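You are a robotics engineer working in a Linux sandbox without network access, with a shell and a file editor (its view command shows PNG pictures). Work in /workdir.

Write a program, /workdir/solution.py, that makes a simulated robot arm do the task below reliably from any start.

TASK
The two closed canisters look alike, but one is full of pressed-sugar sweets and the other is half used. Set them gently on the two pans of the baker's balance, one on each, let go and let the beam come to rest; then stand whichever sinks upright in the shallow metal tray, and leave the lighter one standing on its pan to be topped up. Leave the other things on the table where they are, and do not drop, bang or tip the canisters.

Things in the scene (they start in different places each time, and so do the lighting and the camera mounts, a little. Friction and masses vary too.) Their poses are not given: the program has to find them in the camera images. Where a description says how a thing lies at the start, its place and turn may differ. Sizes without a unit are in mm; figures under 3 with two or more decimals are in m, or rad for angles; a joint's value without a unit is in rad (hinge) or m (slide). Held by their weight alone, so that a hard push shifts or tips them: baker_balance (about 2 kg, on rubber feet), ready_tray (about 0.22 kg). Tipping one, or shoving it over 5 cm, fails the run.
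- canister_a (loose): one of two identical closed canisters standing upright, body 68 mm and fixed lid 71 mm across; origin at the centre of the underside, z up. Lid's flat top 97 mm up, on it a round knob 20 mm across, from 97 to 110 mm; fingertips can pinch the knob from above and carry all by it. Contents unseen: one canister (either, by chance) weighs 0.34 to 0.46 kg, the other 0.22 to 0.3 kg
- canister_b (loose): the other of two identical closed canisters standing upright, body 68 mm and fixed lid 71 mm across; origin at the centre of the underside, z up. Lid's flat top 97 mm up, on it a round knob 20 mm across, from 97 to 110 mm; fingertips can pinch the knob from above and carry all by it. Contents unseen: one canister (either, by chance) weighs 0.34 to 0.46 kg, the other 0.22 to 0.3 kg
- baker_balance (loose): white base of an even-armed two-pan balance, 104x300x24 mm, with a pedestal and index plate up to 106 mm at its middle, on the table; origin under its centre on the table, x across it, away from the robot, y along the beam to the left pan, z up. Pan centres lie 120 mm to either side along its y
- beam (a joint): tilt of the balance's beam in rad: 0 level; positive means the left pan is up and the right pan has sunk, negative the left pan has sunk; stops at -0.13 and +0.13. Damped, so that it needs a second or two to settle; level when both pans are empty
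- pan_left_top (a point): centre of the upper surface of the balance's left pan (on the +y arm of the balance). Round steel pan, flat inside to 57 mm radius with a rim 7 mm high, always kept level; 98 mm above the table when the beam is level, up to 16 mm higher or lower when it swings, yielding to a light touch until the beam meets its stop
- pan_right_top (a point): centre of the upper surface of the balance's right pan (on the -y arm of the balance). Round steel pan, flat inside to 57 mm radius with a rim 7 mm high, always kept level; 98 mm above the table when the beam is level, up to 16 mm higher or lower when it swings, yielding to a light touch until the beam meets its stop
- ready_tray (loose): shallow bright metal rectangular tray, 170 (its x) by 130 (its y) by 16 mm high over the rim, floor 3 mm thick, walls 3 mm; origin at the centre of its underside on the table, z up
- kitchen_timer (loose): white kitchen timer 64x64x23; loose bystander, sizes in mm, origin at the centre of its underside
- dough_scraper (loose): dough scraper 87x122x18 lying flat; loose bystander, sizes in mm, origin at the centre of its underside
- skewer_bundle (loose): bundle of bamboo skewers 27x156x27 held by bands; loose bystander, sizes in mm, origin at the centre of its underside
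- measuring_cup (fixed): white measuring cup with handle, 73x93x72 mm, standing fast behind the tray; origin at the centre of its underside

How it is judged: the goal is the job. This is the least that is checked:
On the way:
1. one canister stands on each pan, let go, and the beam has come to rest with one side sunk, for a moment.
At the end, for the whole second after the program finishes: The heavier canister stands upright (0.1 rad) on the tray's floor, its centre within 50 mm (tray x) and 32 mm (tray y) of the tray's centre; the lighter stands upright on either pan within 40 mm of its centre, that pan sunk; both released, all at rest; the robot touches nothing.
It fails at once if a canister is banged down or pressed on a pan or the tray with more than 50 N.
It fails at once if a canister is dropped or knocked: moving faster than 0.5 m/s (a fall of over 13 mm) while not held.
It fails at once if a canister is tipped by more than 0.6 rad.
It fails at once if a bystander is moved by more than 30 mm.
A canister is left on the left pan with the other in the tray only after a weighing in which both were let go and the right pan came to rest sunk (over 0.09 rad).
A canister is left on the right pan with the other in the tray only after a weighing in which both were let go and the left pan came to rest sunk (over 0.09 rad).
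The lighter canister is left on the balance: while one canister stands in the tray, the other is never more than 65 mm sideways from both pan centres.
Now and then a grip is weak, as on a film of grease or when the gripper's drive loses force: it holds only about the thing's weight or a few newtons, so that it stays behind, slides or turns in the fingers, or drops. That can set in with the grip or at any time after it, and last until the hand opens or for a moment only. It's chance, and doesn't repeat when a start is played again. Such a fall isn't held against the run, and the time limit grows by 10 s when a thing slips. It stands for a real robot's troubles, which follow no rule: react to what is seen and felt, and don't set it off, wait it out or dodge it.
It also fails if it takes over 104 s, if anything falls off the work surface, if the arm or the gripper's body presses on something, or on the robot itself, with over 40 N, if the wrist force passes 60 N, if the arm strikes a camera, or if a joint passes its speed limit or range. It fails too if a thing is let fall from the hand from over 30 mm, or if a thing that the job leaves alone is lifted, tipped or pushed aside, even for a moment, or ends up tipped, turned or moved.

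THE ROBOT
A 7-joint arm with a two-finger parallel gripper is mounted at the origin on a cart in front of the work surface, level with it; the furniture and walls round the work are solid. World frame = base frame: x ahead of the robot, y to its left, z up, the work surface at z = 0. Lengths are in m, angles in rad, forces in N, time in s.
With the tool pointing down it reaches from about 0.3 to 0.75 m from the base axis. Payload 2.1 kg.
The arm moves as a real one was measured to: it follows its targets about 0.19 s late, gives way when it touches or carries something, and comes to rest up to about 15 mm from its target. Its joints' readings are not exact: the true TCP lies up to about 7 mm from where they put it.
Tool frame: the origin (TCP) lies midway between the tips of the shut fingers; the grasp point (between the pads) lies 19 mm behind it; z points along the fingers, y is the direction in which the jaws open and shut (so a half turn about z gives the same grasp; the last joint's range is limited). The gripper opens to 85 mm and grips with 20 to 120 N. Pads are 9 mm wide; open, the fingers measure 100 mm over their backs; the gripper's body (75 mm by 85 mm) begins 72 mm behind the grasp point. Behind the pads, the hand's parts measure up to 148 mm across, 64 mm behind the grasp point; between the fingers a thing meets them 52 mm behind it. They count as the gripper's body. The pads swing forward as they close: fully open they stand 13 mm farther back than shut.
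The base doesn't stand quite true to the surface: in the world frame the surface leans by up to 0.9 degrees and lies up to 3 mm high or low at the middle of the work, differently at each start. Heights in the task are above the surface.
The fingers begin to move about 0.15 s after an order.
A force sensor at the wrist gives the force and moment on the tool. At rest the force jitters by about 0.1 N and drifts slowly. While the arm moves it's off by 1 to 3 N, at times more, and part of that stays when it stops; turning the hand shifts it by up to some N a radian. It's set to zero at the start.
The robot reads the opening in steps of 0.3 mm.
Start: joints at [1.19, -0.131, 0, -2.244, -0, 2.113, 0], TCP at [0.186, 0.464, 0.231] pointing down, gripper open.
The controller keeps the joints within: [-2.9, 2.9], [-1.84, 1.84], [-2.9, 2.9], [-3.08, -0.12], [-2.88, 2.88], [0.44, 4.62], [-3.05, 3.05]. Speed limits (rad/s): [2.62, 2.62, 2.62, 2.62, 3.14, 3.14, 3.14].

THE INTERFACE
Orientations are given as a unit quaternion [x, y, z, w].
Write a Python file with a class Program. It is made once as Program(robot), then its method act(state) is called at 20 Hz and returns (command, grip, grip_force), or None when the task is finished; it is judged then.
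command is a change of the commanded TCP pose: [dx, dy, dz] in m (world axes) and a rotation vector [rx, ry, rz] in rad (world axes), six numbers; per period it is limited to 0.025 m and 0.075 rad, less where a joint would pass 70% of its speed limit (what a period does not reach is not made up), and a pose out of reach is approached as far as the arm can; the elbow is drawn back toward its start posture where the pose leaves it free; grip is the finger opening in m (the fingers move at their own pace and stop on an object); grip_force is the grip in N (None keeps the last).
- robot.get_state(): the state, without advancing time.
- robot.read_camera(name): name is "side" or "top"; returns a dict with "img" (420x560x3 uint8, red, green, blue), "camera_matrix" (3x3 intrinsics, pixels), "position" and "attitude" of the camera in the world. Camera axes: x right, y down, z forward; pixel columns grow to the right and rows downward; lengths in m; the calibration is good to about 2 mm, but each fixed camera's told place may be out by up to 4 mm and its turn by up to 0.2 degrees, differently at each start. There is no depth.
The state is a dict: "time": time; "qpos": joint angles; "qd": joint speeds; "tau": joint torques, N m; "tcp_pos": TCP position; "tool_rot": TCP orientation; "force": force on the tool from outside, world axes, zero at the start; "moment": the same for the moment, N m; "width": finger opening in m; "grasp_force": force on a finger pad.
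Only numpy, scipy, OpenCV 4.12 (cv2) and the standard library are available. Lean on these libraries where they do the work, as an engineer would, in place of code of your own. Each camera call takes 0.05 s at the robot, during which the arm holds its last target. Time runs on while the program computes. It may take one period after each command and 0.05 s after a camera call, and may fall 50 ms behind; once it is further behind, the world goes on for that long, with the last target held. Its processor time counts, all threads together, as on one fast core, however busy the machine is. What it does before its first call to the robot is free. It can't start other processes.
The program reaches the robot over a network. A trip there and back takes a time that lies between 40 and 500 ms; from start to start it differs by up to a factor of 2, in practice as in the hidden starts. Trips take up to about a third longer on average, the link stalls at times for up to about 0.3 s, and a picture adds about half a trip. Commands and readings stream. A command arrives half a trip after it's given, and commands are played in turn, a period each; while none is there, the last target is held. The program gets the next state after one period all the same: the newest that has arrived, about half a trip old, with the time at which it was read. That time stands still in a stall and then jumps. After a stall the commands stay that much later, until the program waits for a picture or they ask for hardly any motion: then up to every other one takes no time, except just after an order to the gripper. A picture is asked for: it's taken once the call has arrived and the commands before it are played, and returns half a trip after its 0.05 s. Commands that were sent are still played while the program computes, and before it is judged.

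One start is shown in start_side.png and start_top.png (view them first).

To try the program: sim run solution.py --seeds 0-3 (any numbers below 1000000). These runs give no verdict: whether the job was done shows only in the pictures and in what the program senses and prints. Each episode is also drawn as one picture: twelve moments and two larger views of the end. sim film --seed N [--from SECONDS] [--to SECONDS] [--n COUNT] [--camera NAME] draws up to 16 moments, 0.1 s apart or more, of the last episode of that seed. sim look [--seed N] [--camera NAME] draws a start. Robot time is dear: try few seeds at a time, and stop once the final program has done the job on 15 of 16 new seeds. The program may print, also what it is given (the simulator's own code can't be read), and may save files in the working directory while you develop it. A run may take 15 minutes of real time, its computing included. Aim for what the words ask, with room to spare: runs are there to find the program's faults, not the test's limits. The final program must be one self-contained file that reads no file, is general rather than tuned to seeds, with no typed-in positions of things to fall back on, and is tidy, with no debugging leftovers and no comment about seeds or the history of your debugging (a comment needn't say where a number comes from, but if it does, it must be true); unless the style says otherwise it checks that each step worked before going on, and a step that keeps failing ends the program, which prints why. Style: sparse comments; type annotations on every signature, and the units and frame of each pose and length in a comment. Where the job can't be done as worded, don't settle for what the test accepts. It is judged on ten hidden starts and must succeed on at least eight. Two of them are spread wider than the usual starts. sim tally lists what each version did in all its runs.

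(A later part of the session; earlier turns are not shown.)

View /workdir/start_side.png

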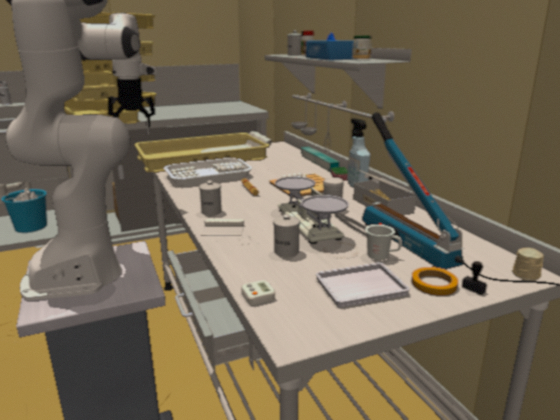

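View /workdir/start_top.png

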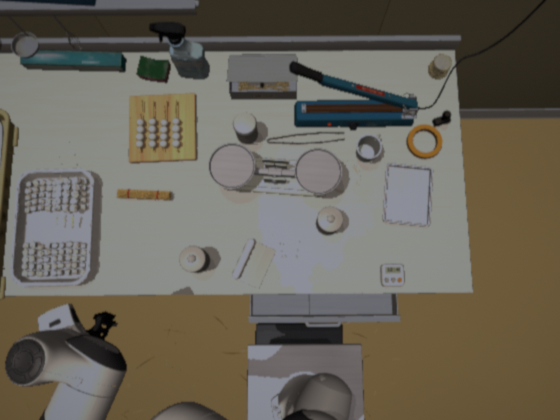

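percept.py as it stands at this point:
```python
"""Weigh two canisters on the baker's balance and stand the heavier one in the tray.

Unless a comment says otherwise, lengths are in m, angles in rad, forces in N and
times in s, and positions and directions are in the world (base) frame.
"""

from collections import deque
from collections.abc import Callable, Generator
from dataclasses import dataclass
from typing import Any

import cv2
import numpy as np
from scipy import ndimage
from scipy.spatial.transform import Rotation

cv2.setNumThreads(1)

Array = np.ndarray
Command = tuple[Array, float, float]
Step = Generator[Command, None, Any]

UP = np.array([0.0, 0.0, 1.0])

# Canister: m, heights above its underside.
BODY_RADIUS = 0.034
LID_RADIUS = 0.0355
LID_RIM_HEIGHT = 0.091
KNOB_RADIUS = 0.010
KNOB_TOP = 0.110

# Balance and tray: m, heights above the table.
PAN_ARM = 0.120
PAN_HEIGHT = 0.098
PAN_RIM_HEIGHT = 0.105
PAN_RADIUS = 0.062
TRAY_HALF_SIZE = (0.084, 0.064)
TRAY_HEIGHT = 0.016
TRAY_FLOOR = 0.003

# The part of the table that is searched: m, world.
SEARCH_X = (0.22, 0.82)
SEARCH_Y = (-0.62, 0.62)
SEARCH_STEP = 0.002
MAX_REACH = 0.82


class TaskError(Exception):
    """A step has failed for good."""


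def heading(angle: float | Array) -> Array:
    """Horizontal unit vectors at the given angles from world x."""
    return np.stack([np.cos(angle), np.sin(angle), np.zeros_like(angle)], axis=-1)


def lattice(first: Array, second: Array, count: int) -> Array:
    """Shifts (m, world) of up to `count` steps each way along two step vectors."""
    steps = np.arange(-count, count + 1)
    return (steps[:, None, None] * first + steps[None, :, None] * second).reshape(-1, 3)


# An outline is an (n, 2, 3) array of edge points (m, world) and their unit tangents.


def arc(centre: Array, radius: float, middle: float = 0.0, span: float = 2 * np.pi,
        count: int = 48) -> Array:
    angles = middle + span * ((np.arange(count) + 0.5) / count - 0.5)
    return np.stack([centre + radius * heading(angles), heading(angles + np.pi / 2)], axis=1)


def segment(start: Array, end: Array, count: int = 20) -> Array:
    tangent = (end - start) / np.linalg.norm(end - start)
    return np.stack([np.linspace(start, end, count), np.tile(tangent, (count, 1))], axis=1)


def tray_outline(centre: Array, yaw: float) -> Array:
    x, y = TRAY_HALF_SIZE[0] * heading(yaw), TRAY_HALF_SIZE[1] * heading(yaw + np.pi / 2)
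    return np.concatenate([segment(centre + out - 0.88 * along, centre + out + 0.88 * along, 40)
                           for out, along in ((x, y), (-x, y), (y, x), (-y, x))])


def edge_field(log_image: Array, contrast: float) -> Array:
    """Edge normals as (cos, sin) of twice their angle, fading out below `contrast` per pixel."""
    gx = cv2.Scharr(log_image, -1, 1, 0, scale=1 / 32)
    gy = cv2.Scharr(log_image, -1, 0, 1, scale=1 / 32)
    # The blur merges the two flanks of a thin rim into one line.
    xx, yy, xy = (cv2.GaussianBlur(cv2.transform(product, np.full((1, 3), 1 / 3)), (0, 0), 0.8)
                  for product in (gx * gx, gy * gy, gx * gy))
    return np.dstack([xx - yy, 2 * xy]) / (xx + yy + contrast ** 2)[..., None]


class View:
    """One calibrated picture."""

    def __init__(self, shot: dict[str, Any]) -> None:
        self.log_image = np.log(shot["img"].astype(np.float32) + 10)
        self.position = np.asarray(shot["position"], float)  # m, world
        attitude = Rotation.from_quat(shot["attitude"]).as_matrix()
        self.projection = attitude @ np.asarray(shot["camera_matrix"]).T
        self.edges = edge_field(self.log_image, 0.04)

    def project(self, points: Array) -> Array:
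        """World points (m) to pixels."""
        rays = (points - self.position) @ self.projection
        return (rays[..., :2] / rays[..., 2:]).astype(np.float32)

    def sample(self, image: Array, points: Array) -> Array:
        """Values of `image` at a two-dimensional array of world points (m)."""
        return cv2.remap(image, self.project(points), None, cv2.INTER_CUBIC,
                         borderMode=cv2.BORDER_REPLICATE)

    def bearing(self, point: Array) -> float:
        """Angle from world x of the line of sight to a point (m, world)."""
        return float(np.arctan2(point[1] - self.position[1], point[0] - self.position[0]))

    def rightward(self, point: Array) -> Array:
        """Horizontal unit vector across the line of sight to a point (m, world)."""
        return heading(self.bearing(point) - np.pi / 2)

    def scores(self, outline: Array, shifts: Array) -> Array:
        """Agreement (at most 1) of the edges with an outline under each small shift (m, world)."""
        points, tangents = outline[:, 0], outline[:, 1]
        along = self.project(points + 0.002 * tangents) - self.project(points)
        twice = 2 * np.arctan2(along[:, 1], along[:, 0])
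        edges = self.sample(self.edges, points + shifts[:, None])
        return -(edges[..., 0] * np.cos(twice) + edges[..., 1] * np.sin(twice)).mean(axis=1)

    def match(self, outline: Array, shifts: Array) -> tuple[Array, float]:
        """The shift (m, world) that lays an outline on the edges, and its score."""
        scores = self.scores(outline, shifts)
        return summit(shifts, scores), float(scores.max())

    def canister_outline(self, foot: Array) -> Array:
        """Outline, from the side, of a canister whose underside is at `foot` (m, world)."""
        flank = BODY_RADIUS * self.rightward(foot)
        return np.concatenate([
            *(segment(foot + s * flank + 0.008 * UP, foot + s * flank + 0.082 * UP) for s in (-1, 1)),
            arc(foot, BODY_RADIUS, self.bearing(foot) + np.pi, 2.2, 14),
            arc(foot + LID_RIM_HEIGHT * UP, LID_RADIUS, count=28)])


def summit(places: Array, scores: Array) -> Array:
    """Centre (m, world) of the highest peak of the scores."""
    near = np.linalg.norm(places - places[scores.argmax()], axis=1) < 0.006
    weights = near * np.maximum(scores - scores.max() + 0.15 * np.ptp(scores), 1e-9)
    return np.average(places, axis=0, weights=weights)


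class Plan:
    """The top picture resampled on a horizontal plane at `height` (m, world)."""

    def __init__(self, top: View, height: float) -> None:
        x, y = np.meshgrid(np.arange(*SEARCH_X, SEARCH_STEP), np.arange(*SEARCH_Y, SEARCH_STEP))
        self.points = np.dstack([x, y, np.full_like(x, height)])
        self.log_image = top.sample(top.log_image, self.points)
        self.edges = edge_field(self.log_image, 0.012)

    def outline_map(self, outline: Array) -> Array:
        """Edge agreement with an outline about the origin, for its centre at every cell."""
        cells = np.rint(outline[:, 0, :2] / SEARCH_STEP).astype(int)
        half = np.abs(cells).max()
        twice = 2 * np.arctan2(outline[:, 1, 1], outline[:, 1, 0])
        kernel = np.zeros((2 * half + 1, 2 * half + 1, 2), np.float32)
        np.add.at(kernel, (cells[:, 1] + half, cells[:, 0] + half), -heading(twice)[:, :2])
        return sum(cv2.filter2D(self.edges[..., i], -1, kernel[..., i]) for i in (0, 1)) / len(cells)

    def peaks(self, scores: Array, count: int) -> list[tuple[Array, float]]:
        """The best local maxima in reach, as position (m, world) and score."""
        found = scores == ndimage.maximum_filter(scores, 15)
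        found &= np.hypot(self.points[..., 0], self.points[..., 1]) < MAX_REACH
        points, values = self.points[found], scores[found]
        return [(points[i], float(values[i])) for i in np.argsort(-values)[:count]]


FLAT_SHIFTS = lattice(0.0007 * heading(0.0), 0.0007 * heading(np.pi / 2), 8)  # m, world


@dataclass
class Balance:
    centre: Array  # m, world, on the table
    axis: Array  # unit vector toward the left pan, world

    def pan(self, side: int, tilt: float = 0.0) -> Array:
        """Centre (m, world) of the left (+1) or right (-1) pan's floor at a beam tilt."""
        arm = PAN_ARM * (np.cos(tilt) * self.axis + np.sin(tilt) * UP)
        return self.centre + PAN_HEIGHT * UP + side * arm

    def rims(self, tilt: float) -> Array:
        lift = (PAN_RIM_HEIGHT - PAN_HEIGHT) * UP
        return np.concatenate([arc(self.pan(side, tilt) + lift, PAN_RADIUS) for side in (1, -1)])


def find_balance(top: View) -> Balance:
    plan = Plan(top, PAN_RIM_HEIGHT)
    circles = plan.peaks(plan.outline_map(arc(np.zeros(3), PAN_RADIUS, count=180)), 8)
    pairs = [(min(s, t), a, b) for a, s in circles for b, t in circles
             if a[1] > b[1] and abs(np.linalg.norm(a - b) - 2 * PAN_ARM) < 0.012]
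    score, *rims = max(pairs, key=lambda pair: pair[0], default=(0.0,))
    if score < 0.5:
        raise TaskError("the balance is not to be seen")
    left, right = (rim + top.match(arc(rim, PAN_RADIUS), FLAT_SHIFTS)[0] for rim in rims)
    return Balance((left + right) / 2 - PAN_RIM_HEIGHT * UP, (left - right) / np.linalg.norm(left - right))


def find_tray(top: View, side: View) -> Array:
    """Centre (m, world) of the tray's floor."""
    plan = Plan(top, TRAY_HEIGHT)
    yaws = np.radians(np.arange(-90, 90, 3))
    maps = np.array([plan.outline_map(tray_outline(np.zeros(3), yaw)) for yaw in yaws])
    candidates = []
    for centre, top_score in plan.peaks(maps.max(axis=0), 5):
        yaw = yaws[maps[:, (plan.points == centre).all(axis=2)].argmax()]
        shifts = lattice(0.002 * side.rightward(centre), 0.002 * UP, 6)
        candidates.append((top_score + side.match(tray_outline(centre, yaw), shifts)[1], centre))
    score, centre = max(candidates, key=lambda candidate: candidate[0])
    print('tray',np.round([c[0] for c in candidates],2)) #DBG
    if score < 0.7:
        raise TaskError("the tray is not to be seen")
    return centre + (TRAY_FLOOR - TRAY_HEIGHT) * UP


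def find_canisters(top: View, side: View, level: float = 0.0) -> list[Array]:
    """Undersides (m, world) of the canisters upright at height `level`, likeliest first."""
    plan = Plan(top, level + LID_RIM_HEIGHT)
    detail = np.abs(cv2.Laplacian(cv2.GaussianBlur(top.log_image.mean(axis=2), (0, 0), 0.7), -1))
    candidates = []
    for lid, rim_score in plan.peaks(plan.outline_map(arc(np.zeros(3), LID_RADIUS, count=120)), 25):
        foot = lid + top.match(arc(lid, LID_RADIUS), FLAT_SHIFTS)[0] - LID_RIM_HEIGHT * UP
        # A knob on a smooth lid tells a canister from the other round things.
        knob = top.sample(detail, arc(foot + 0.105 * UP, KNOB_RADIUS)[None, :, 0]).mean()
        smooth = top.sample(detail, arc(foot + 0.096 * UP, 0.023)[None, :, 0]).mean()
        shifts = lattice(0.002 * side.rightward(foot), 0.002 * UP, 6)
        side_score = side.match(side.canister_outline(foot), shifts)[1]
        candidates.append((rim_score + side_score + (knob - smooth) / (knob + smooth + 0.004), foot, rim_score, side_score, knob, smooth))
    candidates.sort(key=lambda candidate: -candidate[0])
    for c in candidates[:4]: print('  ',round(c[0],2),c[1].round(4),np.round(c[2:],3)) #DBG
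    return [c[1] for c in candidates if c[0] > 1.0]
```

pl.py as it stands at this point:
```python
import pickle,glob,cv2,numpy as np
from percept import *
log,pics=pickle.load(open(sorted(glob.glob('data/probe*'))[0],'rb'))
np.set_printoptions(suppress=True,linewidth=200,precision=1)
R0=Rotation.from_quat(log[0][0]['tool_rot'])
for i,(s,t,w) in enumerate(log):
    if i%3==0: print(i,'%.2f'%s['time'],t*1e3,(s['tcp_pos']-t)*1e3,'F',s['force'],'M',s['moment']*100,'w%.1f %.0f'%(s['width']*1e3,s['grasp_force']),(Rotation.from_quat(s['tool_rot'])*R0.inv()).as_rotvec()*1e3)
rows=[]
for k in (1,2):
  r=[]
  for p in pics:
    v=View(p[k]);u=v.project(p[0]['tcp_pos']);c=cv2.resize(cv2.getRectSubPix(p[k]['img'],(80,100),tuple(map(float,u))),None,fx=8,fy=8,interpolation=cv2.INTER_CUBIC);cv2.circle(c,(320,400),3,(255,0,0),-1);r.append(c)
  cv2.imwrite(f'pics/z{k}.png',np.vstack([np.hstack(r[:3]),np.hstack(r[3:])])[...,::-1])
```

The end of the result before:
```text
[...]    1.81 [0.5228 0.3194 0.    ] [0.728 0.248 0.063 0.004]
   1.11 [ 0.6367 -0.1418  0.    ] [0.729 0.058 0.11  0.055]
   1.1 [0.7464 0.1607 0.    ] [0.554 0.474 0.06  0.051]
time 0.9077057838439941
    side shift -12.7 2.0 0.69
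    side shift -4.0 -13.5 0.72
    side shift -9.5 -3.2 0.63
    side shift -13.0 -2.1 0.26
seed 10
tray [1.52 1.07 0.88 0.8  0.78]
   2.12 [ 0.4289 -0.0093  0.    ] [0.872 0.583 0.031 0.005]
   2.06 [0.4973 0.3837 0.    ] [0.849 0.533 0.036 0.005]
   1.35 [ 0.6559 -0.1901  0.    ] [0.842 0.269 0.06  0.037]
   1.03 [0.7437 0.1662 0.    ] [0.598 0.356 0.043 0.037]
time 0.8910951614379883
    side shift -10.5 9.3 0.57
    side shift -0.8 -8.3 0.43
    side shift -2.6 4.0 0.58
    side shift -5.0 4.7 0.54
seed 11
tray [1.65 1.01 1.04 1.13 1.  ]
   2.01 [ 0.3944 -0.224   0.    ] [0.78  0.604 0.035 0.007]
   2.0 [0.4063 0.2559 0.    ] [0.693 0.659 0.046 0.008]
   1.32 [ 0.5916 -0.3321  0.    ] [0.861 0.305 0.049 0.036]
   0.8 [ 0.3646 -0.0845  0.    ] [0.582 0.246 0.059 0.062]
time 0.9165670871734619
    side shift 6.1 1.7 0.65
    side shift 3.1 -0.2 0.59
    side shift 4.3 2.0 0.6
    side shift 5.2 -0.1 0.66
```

```bash
cd /workdir; cat > t3.py <<'E'
from percept import *
import pickle
rows=[]
for i in (0,1,4,10):
    d=pickle.load(open(f'data/s{i}.pkl','rb'));top=View(d['top']);side=View(d['side']);b=find_balance(top);r=[]
    for n,v,sz in (('top',top,(150,80)),('side',side,(130,80))):
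        im=cv2.resize(cv2.convertScaleAbs(d[n]['img'][...,::-1],alpha=1.4),None,fx=6,fy=6,interpolation=cv2.INTER_CUBIC)
        for u in v.project(b.rims(0)[:,0]): cv2.circle(im,tuple(np.rint(u*6+2.5).astype(int)),1,(0,0,255),-1)
        r.append(cv2.getRectSubPix(im,(sz[0]*6,sz[1]*6),tuple(map(float,v.project(b.centre+.1*UP)*6))))
    rows.append(np.hstack(r))
cv2.imwrite('pics/z.png',np.vstack(rows))
E
python3 t3.py
```

View /workdir/pics/z.png

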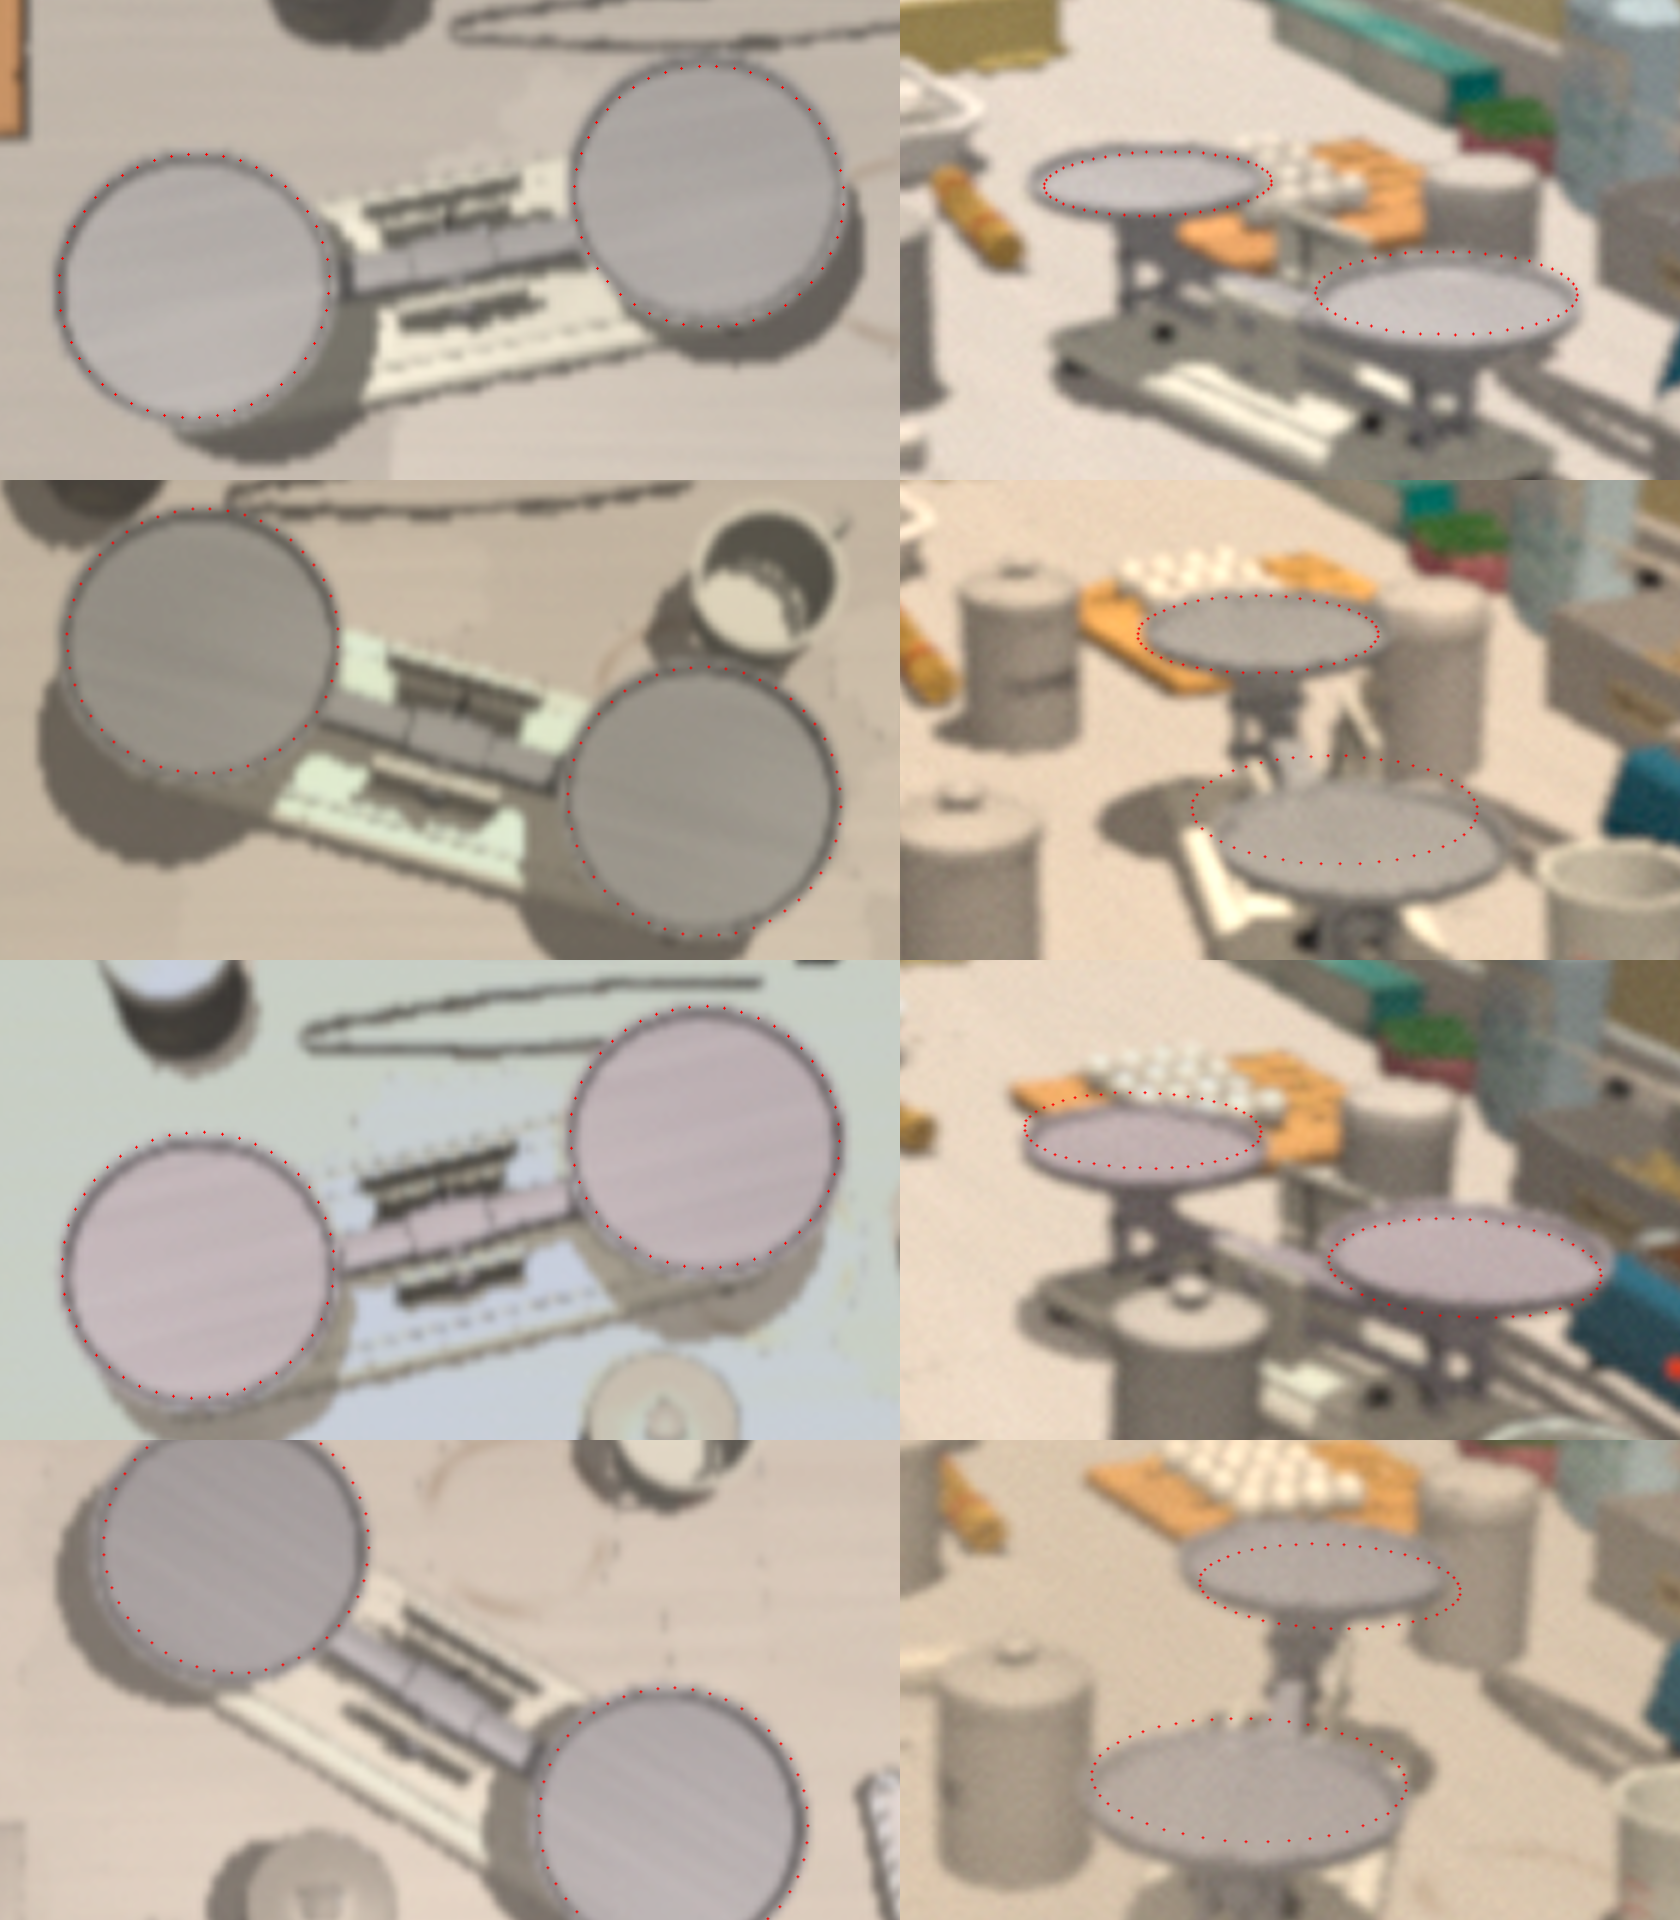

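```bash
cd /workdir; python3 - <<'E'
s=open('percept.py').read()
head=s[:s.index('def find_balance')]
head=head.replace("PAN_RADIUS = 0.062\n","PAN_RADIUS = 0.061\nBEAM_STOP = 0.13\n")
head=head.replace('''MAX_REACH = 0.82
''','''MAX_REACH = 0.82

# Hand: openings in m; heights in m, of the TCP above a canister's underside.
OPEN = 0.085
SHUT = 0.050
HELD_WIDTH = 0.057
GRIP_FORCE = 60.0
LOOK_HEIGHT = 0.135
ENTRY_HEIGHT = 0.100
GRASP_HEIGHT = 0.052

# Motion: m, world.
CARRY_Z = 0.170 + GRASP_HEIGHT
TRAVEL_Z = 0.260
PARK = np.array([0.25, 0.36, 0.28])  # or mirrored in y; the table is in view from above

PERIOD = 0.05
ATTEMPTS = 4
LEFT, RIGHT = 1, -1
PAN_NAMES = {LEFT: "left", RIGHT: "right"}
''')
head=head.replace('''def heading(''','''class Mishap(Exception):
    """A transfer went wrong and may be tried again after a new look."""


def heading(''',1)
head=head.replace('''def lattice(''','''def flat_distance(a: Array, b: Array) -> float:
    """Horizontal distance (m) between two world points."""
    return float(np.linalg.norm((a - b)[:2]))


def lattice(''',1)
head=head.replace('''    def scores(self''','''    def at_height(self, point: Array, height: float) -> Array:
        """Where the line of sight through a point (m, world) is at `height` (m, world)."""
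        ray = point - self.position
        return point + ray * (height - point[2]) / ray[2]

    def upright_shifts(self, point: Array, step: float, count: int) -> Array:
        """Sideways and vertical shifts (m, world) of a point, `step` (m) apart."""
        return lattice(step * self.rightward(point), step * UP, count)

    def scores(self''',1)
head=head.replace('''def pan(self, side: int, tilt''','''def pan(self, which: int, tilt''').replace("+ side * arm","+ which * arm").replace("of the left (+1) or right (-1) pan's","of the LEFT or RIGHT pan's").replace("arc(self.pan(side, tilt) + lift, PAN_RADIUS) for side in (1, -1)]","arc(self.pan(which, tilt) + lift, PAN_RADIUS) for which in PAN_NAMES]")
body='''def find_balance(top: View) -> Balance:
    plan = Plan(top, PAN_RIM_HEIGHT)
    circles = plan.peaks(plan.outline_map(arc(np.zeros(3), PAN_RADIUS, count=180)), 8)
    pairs = [(min(s, t), a, b) for a, s in circles for b, t in circles
             if a[1] > b[1] and abs(flat_distance(a, b) - 2 * PAN_ARM) < 0.015]
    score, *rims = max(pairs, key=lambda pair: pair[0], default=(0.0,))
    if score < 0.5:
        raise TaskError("the balance is not to be seen")
    left, right = (rim + top.match(arc(rim, PAN_RADIUS), FLAT_SHIFTS)[0] for rim in rims)
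    return Balance((left + right) / 2 - PAN_RIM_HEIGHT * UP,
                   (left - right) / flat_distance(left, right))


def find_tray(top: View, side: View) -> Array:
    """Centre (m, world) of the tray's floor."""
    plan = Plan(top, TRAY_HEIGHT)
    yaws = np.radians(np.arange(-90, 90, 3))
    maps = np.array([plan.outline_map(tray_outline(np.zeros(3), yaw)) for yaw in yaws])
    candidates = []
    for centre, top_score in plan.peaks(maps.max(axis=0), 8):
        yaw = yaws[maps[:, (plan.points == centre).all(axis=2)].argmax()]
        _, side_score = side.match(tray_outline(centre, yaw), side.upright_shifts(centre, 0.002, 7))
        candidates.append((top_score + side_score, centre))
    score, centre = max(candidates, key=lambda candidate: candidate[0])
    if score < 1.15:
        raise TaskError("the tray is not to be seen")
    return centre + (TRAY_FLOOR - TRAY_HEIGHT) * UP


def find_round_things(top: View, side: View, level: float) -> tuple[list[Array], list[Array]]:
    """Undersides (m, world) of the canisters, and of their look-alikes, at height `level` (m)."""
    plan = Plan(top, level + LID_RIM_HEIGHT)
    rim_map = plan.outline_map(arc(np.zeros(3), LID_RADIUS, count=120))
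    detail = np.abs(cv2.Laplacian(cv2.GaussianBlur(top.log_image.mean(axis=2), (0, 0), 0.7), -1))
    candidates = []
    for lid, rim_score in plan.peaks(rim_map, 25):
        foot = lid + top.match(arc(lid, LID_RADIUS), FLAT_SHIFTS)[0] - LID_RIM_HEIGHT * UP
        # A knob on a smooth lid tells a canister from the other round things.
        knob = top.sample(detail, arc(foot + KNOB_HEIGHT * UP, KNOB_RADIUS)[None, :, 0]).mean()
        smooth = top.sample(detail, arc(foot + LID_TOP * UP, 0.023)[None, :, 0]).mean()
        knob_score = (knob - smooth) / (knob + smooth + 0.004)
        _, side_score = side.match(side.canister_outline(foot), side.upright_shifts(foot, 0.002, 10))
        candidates.append((rim_score + knob_score + side_score, foot))
    canisters, others = [], []
    for score, foot in sorted(candidates, key=lambda candidate: -candidate[0]):
        if score > 0.75 and all(flat_distance(foot, seen) > 0.065 for seen in canisters + others):
            (canisters if score > 1.45 else others).append(foot)
    return canisters, others


def find_camera_offset(side: View, balance: Balance) -> Array:
    """Shift (m, world) from where the top camera puts the balance to where the side one does."""
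    shifts = side.upright_shifts(balance.centre, 0.0015, 11)
    fits = [side.match(balance.rims(tilt), shifts) for tilt in TILTS]
    return max(fits, key=lambda fit: fit[1])[0]


def find_hand_offset(side: View, background: View, tcp: Array, attitude: Rotation) -> Array:
    """Sideways shift (m, world) from the TCP as read (m, world) to the hand as seen."""
    step, half_width = 0.0005, 170
    rightward = side.rightward(tcp)
    axis = tcp - np.arange(0.075, 0.165, 0.002)[:, None] * attitude.apply(UP)
    points = axis[:, None] + step * np.arange(-210, 211)[:, None] * rightward
    now, before = (view.sample(view.log_image, points).max(axis=2) for view in (side, background))
    # The hand is far darker than a shadow, and its silhouette is symmetric.
    hand = np.clip((1 - np.exp(now - before) - 0.4) / 0.25, 0, 1)
    usable = before > np.log(50)
    hands, masks = (sliding_window_view(a, 2 * half_width + 1, axis=1) for a in (hand, usable))
    hands = hands * (masks & masks[..., ::-1])
    asymmetry = (np.abs(hands - hands[..., ::-1]).sum(axis=(0, 2)) + 1) / (hands.sum(axis=(0, 2)) + 1)
    if asymmetry.min() > 0.7:
        raise Mishap("the hand is not to be seen")
    return step * (asymmetry.argmin() - len(asymmetry) // 2) * rightward


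class Scene:
    """Where the canisters stand and how the beam tilts, from one pair of pictures."""

    def __init__(self, top: View, side: View, balance: Balance, camera_offset: Array) -> None:
        self.top, self.side, self.balance = top, side, balance
        self.camera_offset = camera_offset  # m, world
        raised, _ = find_round_things(top, side, PAN_HEIGHT)
        # Undersides: m, world.
        self.on_pans = {which: foot for foot in raised[::-1] for which in PAN_NAMES
                        if flat_distance(foot, balance.pan(which)) < PAN_RADIUS}
        low, self.look_alikes = find_round_things(top, side, 0.0)
        low = [foot for foot in low
               if all(flat_distance(foot, balance.pan(which)) > 0.08 for which in PAN_NAMES)]
        self.on_table = low[:2 - len(self.on_pans)]
        self.tilt = self.read_tilt(side)
        self.on_pans = {which: self.foot_on_pan(which, self.tilt) for which in self.on_pans}

    def foot_on_pan(self, which: int, tilt: float) -> Array:
        """Underside (m, world) of the canister on a pan, if the beam has this tilt."""
        rim = LID_RIM_HEIGHT * UP
        height = self.balance.pan(which, tilt)[2] + LID_RIM_HEIGHT
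        return self.top.at_height(self.on_pans[which] + rim, height) - rim

    def read_tilt(self, side: View) -> float:
        shifts = self.camera_offset + side.upright_shifts(self.balance.centre, 0.002, 2)
        scores = []
        for tilt in TILTS:
            loads = [side.canister_outline(self.foot_on_pan(which, tilt)) for which in self.on_pans]
            scores.append(side.scores(np.concatenate([self.balance.rims(tilt), *loads]), shifts).max())
        return float(TILTS[np.argmax(scores)])

    def others(self, foot: Array) -> list[Array]:
        """Undersides (m, world) of the canisters other than the one at `foot`."""
        return [other for other in (*self.on_table, *self.on_pans.values()) if other is not foot]

    def seen_from_side(self, foot: Array) -> Array:
        """A canister's underside (m, world), moved sideways to where the side camera has it."""
        rightward = self.side.rightward(foot)
        shifts = self.camera_offset + self.side.upright_shifts(foot, 0.0007, 10)
        shift, score = self.side.match(self.side.canister_outline(foot), shifts)
        hidden = any(abs((other - foot) @ rightward) < 2 * LID_RADIUS and other[1] < foot[1]
                     for other in self.on_pans.values())
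        if hidden or score < 0.4:
            shift = self.camera_offset
        return foot + (shift @ rightward) * rightward

    def open_jaw_yaw(self, foot: Array) -> float:
        """Angle from world x of the jaw direction that the side camera sees best at `foot`."""
        return self.side.bearing(foot) - np.pi / 2

    def clear_jaw_yaw(self, foot: Array) -> float:
        """The jaw direction nearest to that in which the fingers clear their neighbours."""
        discs = [(other, LID_RADIUS) for other in self.others(foot)]  # centre (world), radius: m
        if foot[2] < PAN_HEIGHT / 2:
            discs += [(self.balance.pan(which), PAN_RADIUS + 0.003) for which in PAN_NAMES]
            discs += [(self.balance.centre, 0.045), *((thing, 0.025) for thing in self.look_alikes)]

        def merit(turn: float) -> float:
            finger = 0.055 * heading(self.open_jaw_yaw(foot) + turn)
            gaps = [flat_distance(foot + sign * finger, centre) - radius
                    for centre, radius in discs for sign in (-1, 1)]
            return min([0.028, *gaps]) - 0.005 * abs(turn)

        return self.open_jaw_yaw(foot) + max(np.radians(np.arange(-60, 61, 5)), key=merit)


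class Arm:
    """Motions as generators of commands; `state` is renewed before each command."""

    def __init__(self, state: dict[str, Any]) -> None:
        self.state = state
        self.recent = deque([state], maxlen=5)
        self.target = np.array(state["tcp_pos"], float)  # m, world
        jaw = Rotation.from_quat(state["tool_rot"]).apply([0, 1, 0])
        self.yaw = float(np.arctan2(jaw[1], jaw[0]))  # commanded jaw direction, from world x
        self.opening = OPEN
        self.holding = False

    def update(self, state: dict[str, Any]) -> None:
        self.state = state
        if state["time"] > self.recent[-1]["time"]:
            self.recent.append(state)

    @property
    def position(self) -> Array:
        """The TCP as read: m, world."""
        return np.asarray(self.state["tcp_pos"])

    def mean(self, key: str, count: int = 5) -> Array:
        return np.mean([state[key] for state in self.recent][-count:], axis=0)

    def step(self, target: Array, yaw: float) -> Step:
        """One command toward a TCP position (m, world) and jaw direction."""
        if self.holding and self.state["width"] < HELD_WIDTH:
            raise Mishap("the canister slipped out of the fingers")
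        command = np.array([*(target - self.target), 0.0, 0.0, yaw - self.yaw])
        self.target, self.yaw = target, yaw
        yield command, self.opening, GRIP_FORCE

    def wait(self, duration: float) -> Step:
        for _ in range(round(duration / PERIOD)):
            yield from self.step(self.target, self.yaw)

    def settle(self) -> Step:
        """Wait for fresh readings in which the arm and the fingers are still."""
        yield from self.wait(PERIOD)
        start = self.state["time"]
        while self.state["time"] < start + 2.0:
            yield from self.wait(PERIOD)
            motion = np.ptp([[*state["tcp_pos"], state["width"]] for state in self.recent], axis=0)
            if self.state["time"] > start + 0.55 and motion.max() < 0.0008:
                return

    def move(self, goal: Array, speed: float, yaw: float | None = None) -> Step:
        """Glide to a TCP position (m, world) at a mean speed (m/s) of at most `speed`."""
        start, start_yaw = self.target, self.yaw
        turn = 0.0 if yaw is None else yaw - start_yaw
        distance = np.linalg.norm(goal - start)
        duration = max(distance / speed, 2.2 * np.sqrt(distance), abs(turn) / 0.7, PERIOD)
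        for phase in np.linspace(0, 1, int(np.ceil(duration / PERIOD)) + 1)[1:]:
            share = phase ** 2 * (3 - 2 * phase)
            yield from self.step(start + share * (goal - start), start_yaw + share * turn)

    def move_to_height(self, height: float, speed: float) -> Step:
        """Move vertically to a TCP height (m, world)."""
        yield from self.move(np.array([*self.target[:2], height]), speed)

    def travel(self, goal: Array, speed: float, yaw: float | None,
               keep_off: list[tuple[Array, float]]) -> Step:
        """Move to `goal` (m, world) round the base and round discs given as (centre, radius)."""
        for centre, radius in [(np.zeros(3), 0.32), *keep_off]:
            line = np.linspace(self.target, goal, 50)
            gaps = np.linalg.norm((line - centre)[:, :2], axis=1)
            if gaps.min() < min(radius, gaps[0], gaps[-1]) - 0.005:
                nearest = line[gaps.argmin()]
                aside = np.cross(goal - self.target, UP) / flat_distance(goal, self.target)
                ways = [np.array([*centre[:2], nearest[2]]) + sign * 1.2 * radius * aside
                        for sign in (-1, 1)]
                via = min(ways, key=lambda way: (not 0.33 < np.hypot(*way[:2]) < 0.72,
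                                                 flat_distance(way, nearest)))
                yield from self.move(via, speed)
        yield from self.move(goal, speed, yaw)

    def lower(self, floor: float, speed: float, limit: float) -> Step:
        """Descend to a target height (m, world); True if the upward force passed `limit` first."""
        while self.target[2] > floor:
            if self.mean("force", 2)[2] > limit:
                return True
            read_at = self.state["time"]
            yield from self.step(self.target - speed * PERIOD * UP, self.yaw)
            while self.state["time"] == read_at:  # the link has stalled: don't press on blindly
                yield from self.wait(PERIOD)
        return False

    def set_opening(self, opening: float) -> Step:
        """Ease the fingers to an opening (m)."""
        self.holding = False
        for self.opening in np.linspace(self.opening, opening, 7)[1:].tolist():
            yield from self.wait(PERIOD)
        yield from self.settle()


class Program:
    def __init__(self, robot: Any) -> None:
        self.robot = robot
        self.arm = Arm(robot.get_state())
        self.mishaps = 0
        self.job = self.run()

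    def act(self, state: dict[str, Any]) -> Command | None:
        self.arm.update(state)
        try:
            return next(self.job, None)
        except TaskError as error:
            self.say(f"stopped: {error}")
            return None

    def say(self, message: str) -> None:
        print(f"{self.arm.state['time']:5.1f} s  {message}")

    def look(self, camera: str) -> View:
        return View(self.robot.read_camera(camera))

    def run(self) -> Step:
        yield from self.arm.wait(0.8)  # the empty beam may still be swinging
        top, side = self.look("top"), self.look("side")
        balance, tray = find_balance(top), find_tray(top, side)
        scene = Scene(top, side, balance, find_camera_offset(side, balance))
        scene = yield from self.load_pans(scene)
        heavy = yield from self.weigh(scene)
        yield from self.serve(scene, heavy, tray)
        self.say(f"done: the heavier canister is in the tray, the lighter on the {PAN_NAMES[-heavy]} pan")

    def survey(self, last: Scene) -> Step:
        """Take the arm out of the way and return the scene as it is now."""
        park = PARK * [1, 1 if self.arm.target[1] > -0.15 else -1, 1]
        yield from self.arm.travel(park, 0.3, None, [])
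        yield from self.arm.wait(0.2)
        return Scene(self.look("top"), self.look("side"), last.balance, last.camera_offset)

    def load_pans(self, scene: Scene) -> Step:
        """Stand a canister well inside each pan and return the scene that shows it."""
        balance = scene.balance
        for _ in range(ATTEMPTS + 1):
            if len(scene.on_table) + len(scene.on_pans) < 2:
                raise TaskError("two upright canisters are not to be seen")
            free = [which for which in PAN_NAMES if which not in scene.on_pans]
            moves = list(zip(sorted(scene.on_table, key=lambda foot: -foot[1]), free))
            moves = moves or [(foot, which) for which, foot in scene.on_pans.items()
                              if flat_distance(foot, balance.pan(which)) > 0.022][:1]
            if not moves:
                return scene
            for foot, which in moves:
                # An empty pan is up if the other is loaded, and level if not.
                spot = balance.pan(which, which * BEAM_STOP * (-which in scene.on_pans))
                if not (yield from self.transfer(scene, foot, spot, f"{PAN_NAMES[which]} pan")):
                    break
                scene.on_table = [other for other in scene.on_table if other is not foot]
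                scene.on_pans[which] = spot
            scene = yield from self.survey(scene)
        raise TaskError("the canisters could not be stood on the pans")

    def weigh(self, scene: Scene) -> Step:
        """Watch the beam until it rests with one side sunk, and return that pan."""
        for _ in range(8):
            yield from self.arm.wait(0.4)
            before, scene.tilt = scene.tilt, scene.read_tilt(self.look("side"))
            if abs(scene.tilt) > 0.09 and abs(scene.tilt - before) < 0.012:
                scene.on_pans = {which: scene.foot_on_pan(which, scene.tilt) for which in PAN_NAMES}
                heavy = RIGHT if scene.tilt > 0 else LEFT
                self.say(f"the beam rests at {scene.tilt:+.3f} rad: the {PAN_NAMES[heavy]} pan has sunk")
                return heavy
        raise TaskError("the beam does not come to rest with one side sunk")

    def serve(self, scene: Scene, heavy: int, tray: Array) -> Step:
        """Bring the canister from the pan `heavy` to the tray's centre (m, world)."""
        for _ in range(ATTEMPTS + 1):
            if -heavy not in scene.on_pans:
                raise TaskError("the lighter canister is not to be seen on its pan")
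            if heavy not in scene.on_pans and not scene.on_table:
                raise TaskError("the heavier canister is not to be seen upright")
            foot = scene.on_pans[heavy] if heavy in scene.on_pans else scene.on_table[0]
            if flat_distance(foot, tray) > 0.024:
                yield from self.transfer(scene, foot, tray, "tray")
            elif heavy * scene.tilt > 0.09:
                return
            scene = yield from self.survey(scene)
        raise TaskError("the heavier canister is not in the tray with the other's pan sunk")

    def transfer(self, scene: Scene, foot: Array, spot: Array, name: str) -> Step:
        """Move the canister at `foot` to `spot` (both m, world); False after a mishap."""
        arm = self.arm
        try:
            yield from self.straddle(scene, foot)
            weight = yield from self.lift(foot)
            keep_off = [(other, 0.115) for other in scene.on_pans.values() if other is not foot]
            above = np.array([*(spot + arm.position - foot)[:2], CARRY_Z])
            yield from arm.move_to_height(CARRY_Z, 0.15)
            yield from arm.travel(above, 0.2, scene.open_jaw_yaw(spot), keep_off)
            yield from self.set_down(np.array([*above[:2], spot[2]]), weight)
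            self.say(f"set a canister of {weight:.1f} N on the {name}")
            done = True
        except Mishap as mishap:
            self.say(str(mishap))
            yield from arm.set_opening(OPEN)
            done = False
        yield from arm.move(arm.target + 0.04 * UP, 0.07)
        yield from arm.move_to_height(max(TRAVEL_Z, arm.target[2]), 0.25)
        return done

    def straddle(self, scene: Scene, foot: Array) -> Step:
        """Bring the open fingers down on either side of the canister at `foot` (m, world)."""
        arm = self.arm
        aim = scene.seen_from_side(foot)
        yield from arm.travel(np.array([*aim[:2], TRAVEL_Z]), 0.3, scene.clear_jaw_yaw(foot), [])
        yield from arm.move(aim + LOOK_HEIGHT * UP, 0.15)
        yield from arm.settle()
        view = self.look("side")
        yield from arm.wait(PERIOD)
        attitude = Rotation.from_quat(arm.state["tool_rot"])
        aim = aim - find_hand_offset(view, scene.side, arm.position, attitude)
        jaw = heading(arm.yaw)
        for _ in range(ATTEMPTS):
            yield from self.line_up(aim + ENTRY_HEIGHT * UP)
            force, moment = arm.mean("force"), arm.mean("moment")
            limit = force[2] + 3.0
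            blocked = yield from arm.lower(foot[2] + GRASP_HEIGHT, 0.035, limit)
            if not blocked:
                yield from arm.settle()
                if arm.mean("force")[2] < limit:
                    return
            # A fingertip stands on the lid: the moment about the tips tells which.
            push = arm.mean("force", 2) - force
            twist = arm.mean("moment", 2) - moment + np.cross(SENSOR_TO_TIPS * UP, push)
            aim = aim + 0.005 * np.sign(np.cross(UP, twist) @ jaw) * jaw
            self.say("a fingertip met the lid; moving over")
            yield from arm.move_to_height(foot[2] + LOOK_HEIGHT, 0.15)
            yield from arm.settle()
        raise Mishap("the fingers do not pass the lid")

    def line_up(self, goal: Array) -> Step:
        """Go to a TCP position (m, world) and work off the arm's sideways resting error."""
        arm = self.arm
        for _ in range(ATTEMPTS):
            yield from arm.move(np.array([*(arm.target + goal - arm.position)[:2], goal[2]]), 0.07)
            yield from arm.settle()
            error = goal - arm.position
            if abs(error @ heading(arm.yaw)) < 0.0025 and np.hypot(*error[:2]) < 0.004:
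                return
        if flat_distance(goal, arm.position) > 0.008:
            raise Mishap("the hand does not get over the canister")

    def lift(self, foot: Array) -> Step:
        """Grip the canister at `foot` (m, world), lift it clear and return its weight."""
        arm = self.arm
        empty = arm.mean("force")[2]
        yield from arm.set_opening(SHUT)
        arm.holding = True
        # A pan follows the canister up as far as the beam's stop.
        rise = 0.058 if foot[2] > PAN_HEIGHT / 2 else 0.028
        yield from arm.move(arm.target + rise * UP, 0.045)
        yield from arm.settle()
        weight = empty - arm.mean("force")[2]
        if weight < 1.2:
            yield from arm.move(arm.target - rise * UP, 0.045)
            yield from arm.settle()
            raise Mishap("the canister did not come up with the hand")
        return weight

    def set_down(self, spot: Array, weight: float) -> Step:
        """Lower the canister over `spot` (m, world) until its weight is borne, and let go."""
        arm = self.arm
        standing = spot[2] + GRASP_HEIGHT
        # The slow descent starts high enough for a canister that has slid down in the fingers.
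        yield from arm.move_to_height(standing + 0.04, 0.12)
        yield from arm.settle()
        hanging = arm.mean("force")[2]
        yield from arm.move(np.array([*(arm.target + spot - arm.position)[:2], standing + 0.03]), 0.03)
        for _ in range(2 * ATTEMPTS):
            touched = yield from arm.lower(standing - 0.065, 0.022, hanging + weight - 0.3)
            if touched:
                # The target has run on past the contact.
                yield from arm.move_to_height(max(arm.target[2], arm.position[2] - 0.007), 0.1)
            yield from arm.settle()
            if arm.mean("force")[2] - hanging > 0.55 * weight:
                yield from arm.set_opening(OPEN)
                return
            if not touched:
                break
        raise TaskError("nothing bears the canister where it should stand")
'''
head=head.replace("KNOB_TOP = 0.110","KNOB_HEIGHT = 0.105").replace("LID_RIM_HEIGHT = 0.091\n","LID_RIM_HEIGHT = 0.091\nLID_TOP = 0.097\n")
head=head.replace("GRASP_HEIGHT = 0.052\n","GRASP_HEIGHT = 0.052\nSENSOR_TO_TIPS = 0.16  # m, along the tool\n")
head=head.replace("import numpy as np\n","import numpy as np\nfrom numpy.lib.stride_tricks import sliding_window_view\n").replace("Callable, ","")
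head=head.replace("8)  # m, world\n","8)  # m, world\nTILTS = np.linspace(-0.16, 0.16, 65)\n")
open('solution.py','w').write((head+body).replace("        self.mishaps = 0\n",""))
E
cat > dbg_tail.py <<'E'

import pickle
_P=Program; _fh=find_hand_offset
def find_hand_offset(*a):
    r=_fh(*a); print('   hand offset',np.round(r*1e3,1)); return r
class Program(_P):
    def __init__(s,robot):
        s.log=[];s.pics=[];super().__init__(robot)
    def look(s,c):
        sh=s.robot.read_camera(c);s.pics.append((c,s.arm.state,sh));return View(sh)
    def act(s,st):
        c=super().act(st)
        g=s.job;n=[]
        while g is not None and g.gi_frame: n.append(g.__name__);g=g.gi_yieldfrom
        s.log.append((st,s.arm.target.copy(),s.arm.yaw,s.arm.opening,'/'.join(x for x in n[2:] if x not in('step','wait','transfer'))))
        if c is None:
            f='data/run_%d.pkl'%int(s.pics[0][2]['position'][0]*1e7);pickle.dump((s.log,s.pics),open(f,'wb'));print(f)
        return c
E
cat > dr.sh <<'E'
#!/bin/bash
cat solution.py dbg_tail.py $2 > dbg.py; sim run dbg.py --seeds $1 | tee last.log
awk '/^seed [0-9]+:/{s=$2+0} /data\/run_/{print $1, "data/r" s ".pkl"}' last.log | while read a b; do mv $a $b; done
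E
cat > tr.py <<'E'
import pickle,sys,numpy as np
log,pics=pickle.load(open(f'data/r{sys.argv[1]}.pkl','rb'));a,b,k=map(float,sys.argv[2:5])
np.set_printoptions(suppress=True,linewidth=200,precision=1);last=None
for i,(s,t,y,w,n) in enumerate(log):
    if a<=s['time']<=b and (i%k==0 or n!=last): print('%.2f'%s['time'],s['tcp_pos']*1e3,(s['tcp_pos']-t)*1e3,'F',s['force'],'w%.1f %.0f'%(s['width']*1e3,s['grasp_force']),n)
    last=n
E
chmod +x dr.sh; time ./dr.sh 0-1
```

```text
seed 0: ran (62.69 s, 1.73 s of it while the program computed)
  peaks (forces smoothed over 0.04 s; joint_speed as a share of its limit): {'wrist_N': 12.69, 'joint_speed': 0.32}
  printed:
       hand offset [-4.3  1.4 -0. ]
     18.3 s  set a canister of 3.9 N on the left pan
       hand offset [-3.2  2.4 -0. ]
     35.8 s  set a canister of 2.1 N on the right pan
     40.1 s  the beam rests at -0.125 rad: the left pan has sunk
       hand offset [-4.1  1.8 -0. ]
     57.6 s  set a canister of 3.9 N on the tray
     60.5 s  done: the heavier canister is in the tray, the lighter on the right pan
    data/run_2948879.pkl
seed 1: ran (61.31 s, 1.76 s of it while the program computed)
  peaks (forces smoothed over 0.04 s; joint_speed as a share of its limit): {'wrist_N': 9.5, 'joint_speed': 0.43}
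  printed:
       hand offset [ 0. -0.  0.]
     18.8 s  set a canister of 4.4 N on the left pan
       hand offset [ 0.5 -0.2  0. ]
     34.7 s  set a canister of 2.6 N on the right pan
     39.0 s  the beam rests at -0.140 rad: the left pan has sunk
       hand offset [-0.4  0.2 -0. ]
     56.4 s  set a canister of 4.4 N on the tray
     59.3 s  done: the heavier canister is in the tray, the lighter on the right pan
    data/run_3140582.pkl
seed 0 drawn, picture: /workdir/pics/film_15_0.png
seed 1 drawn, picture: /workdir/pics/film_15_1.png
2 run

real	1m49.303s
user	0m0.039s
sys	0m0.008s
```

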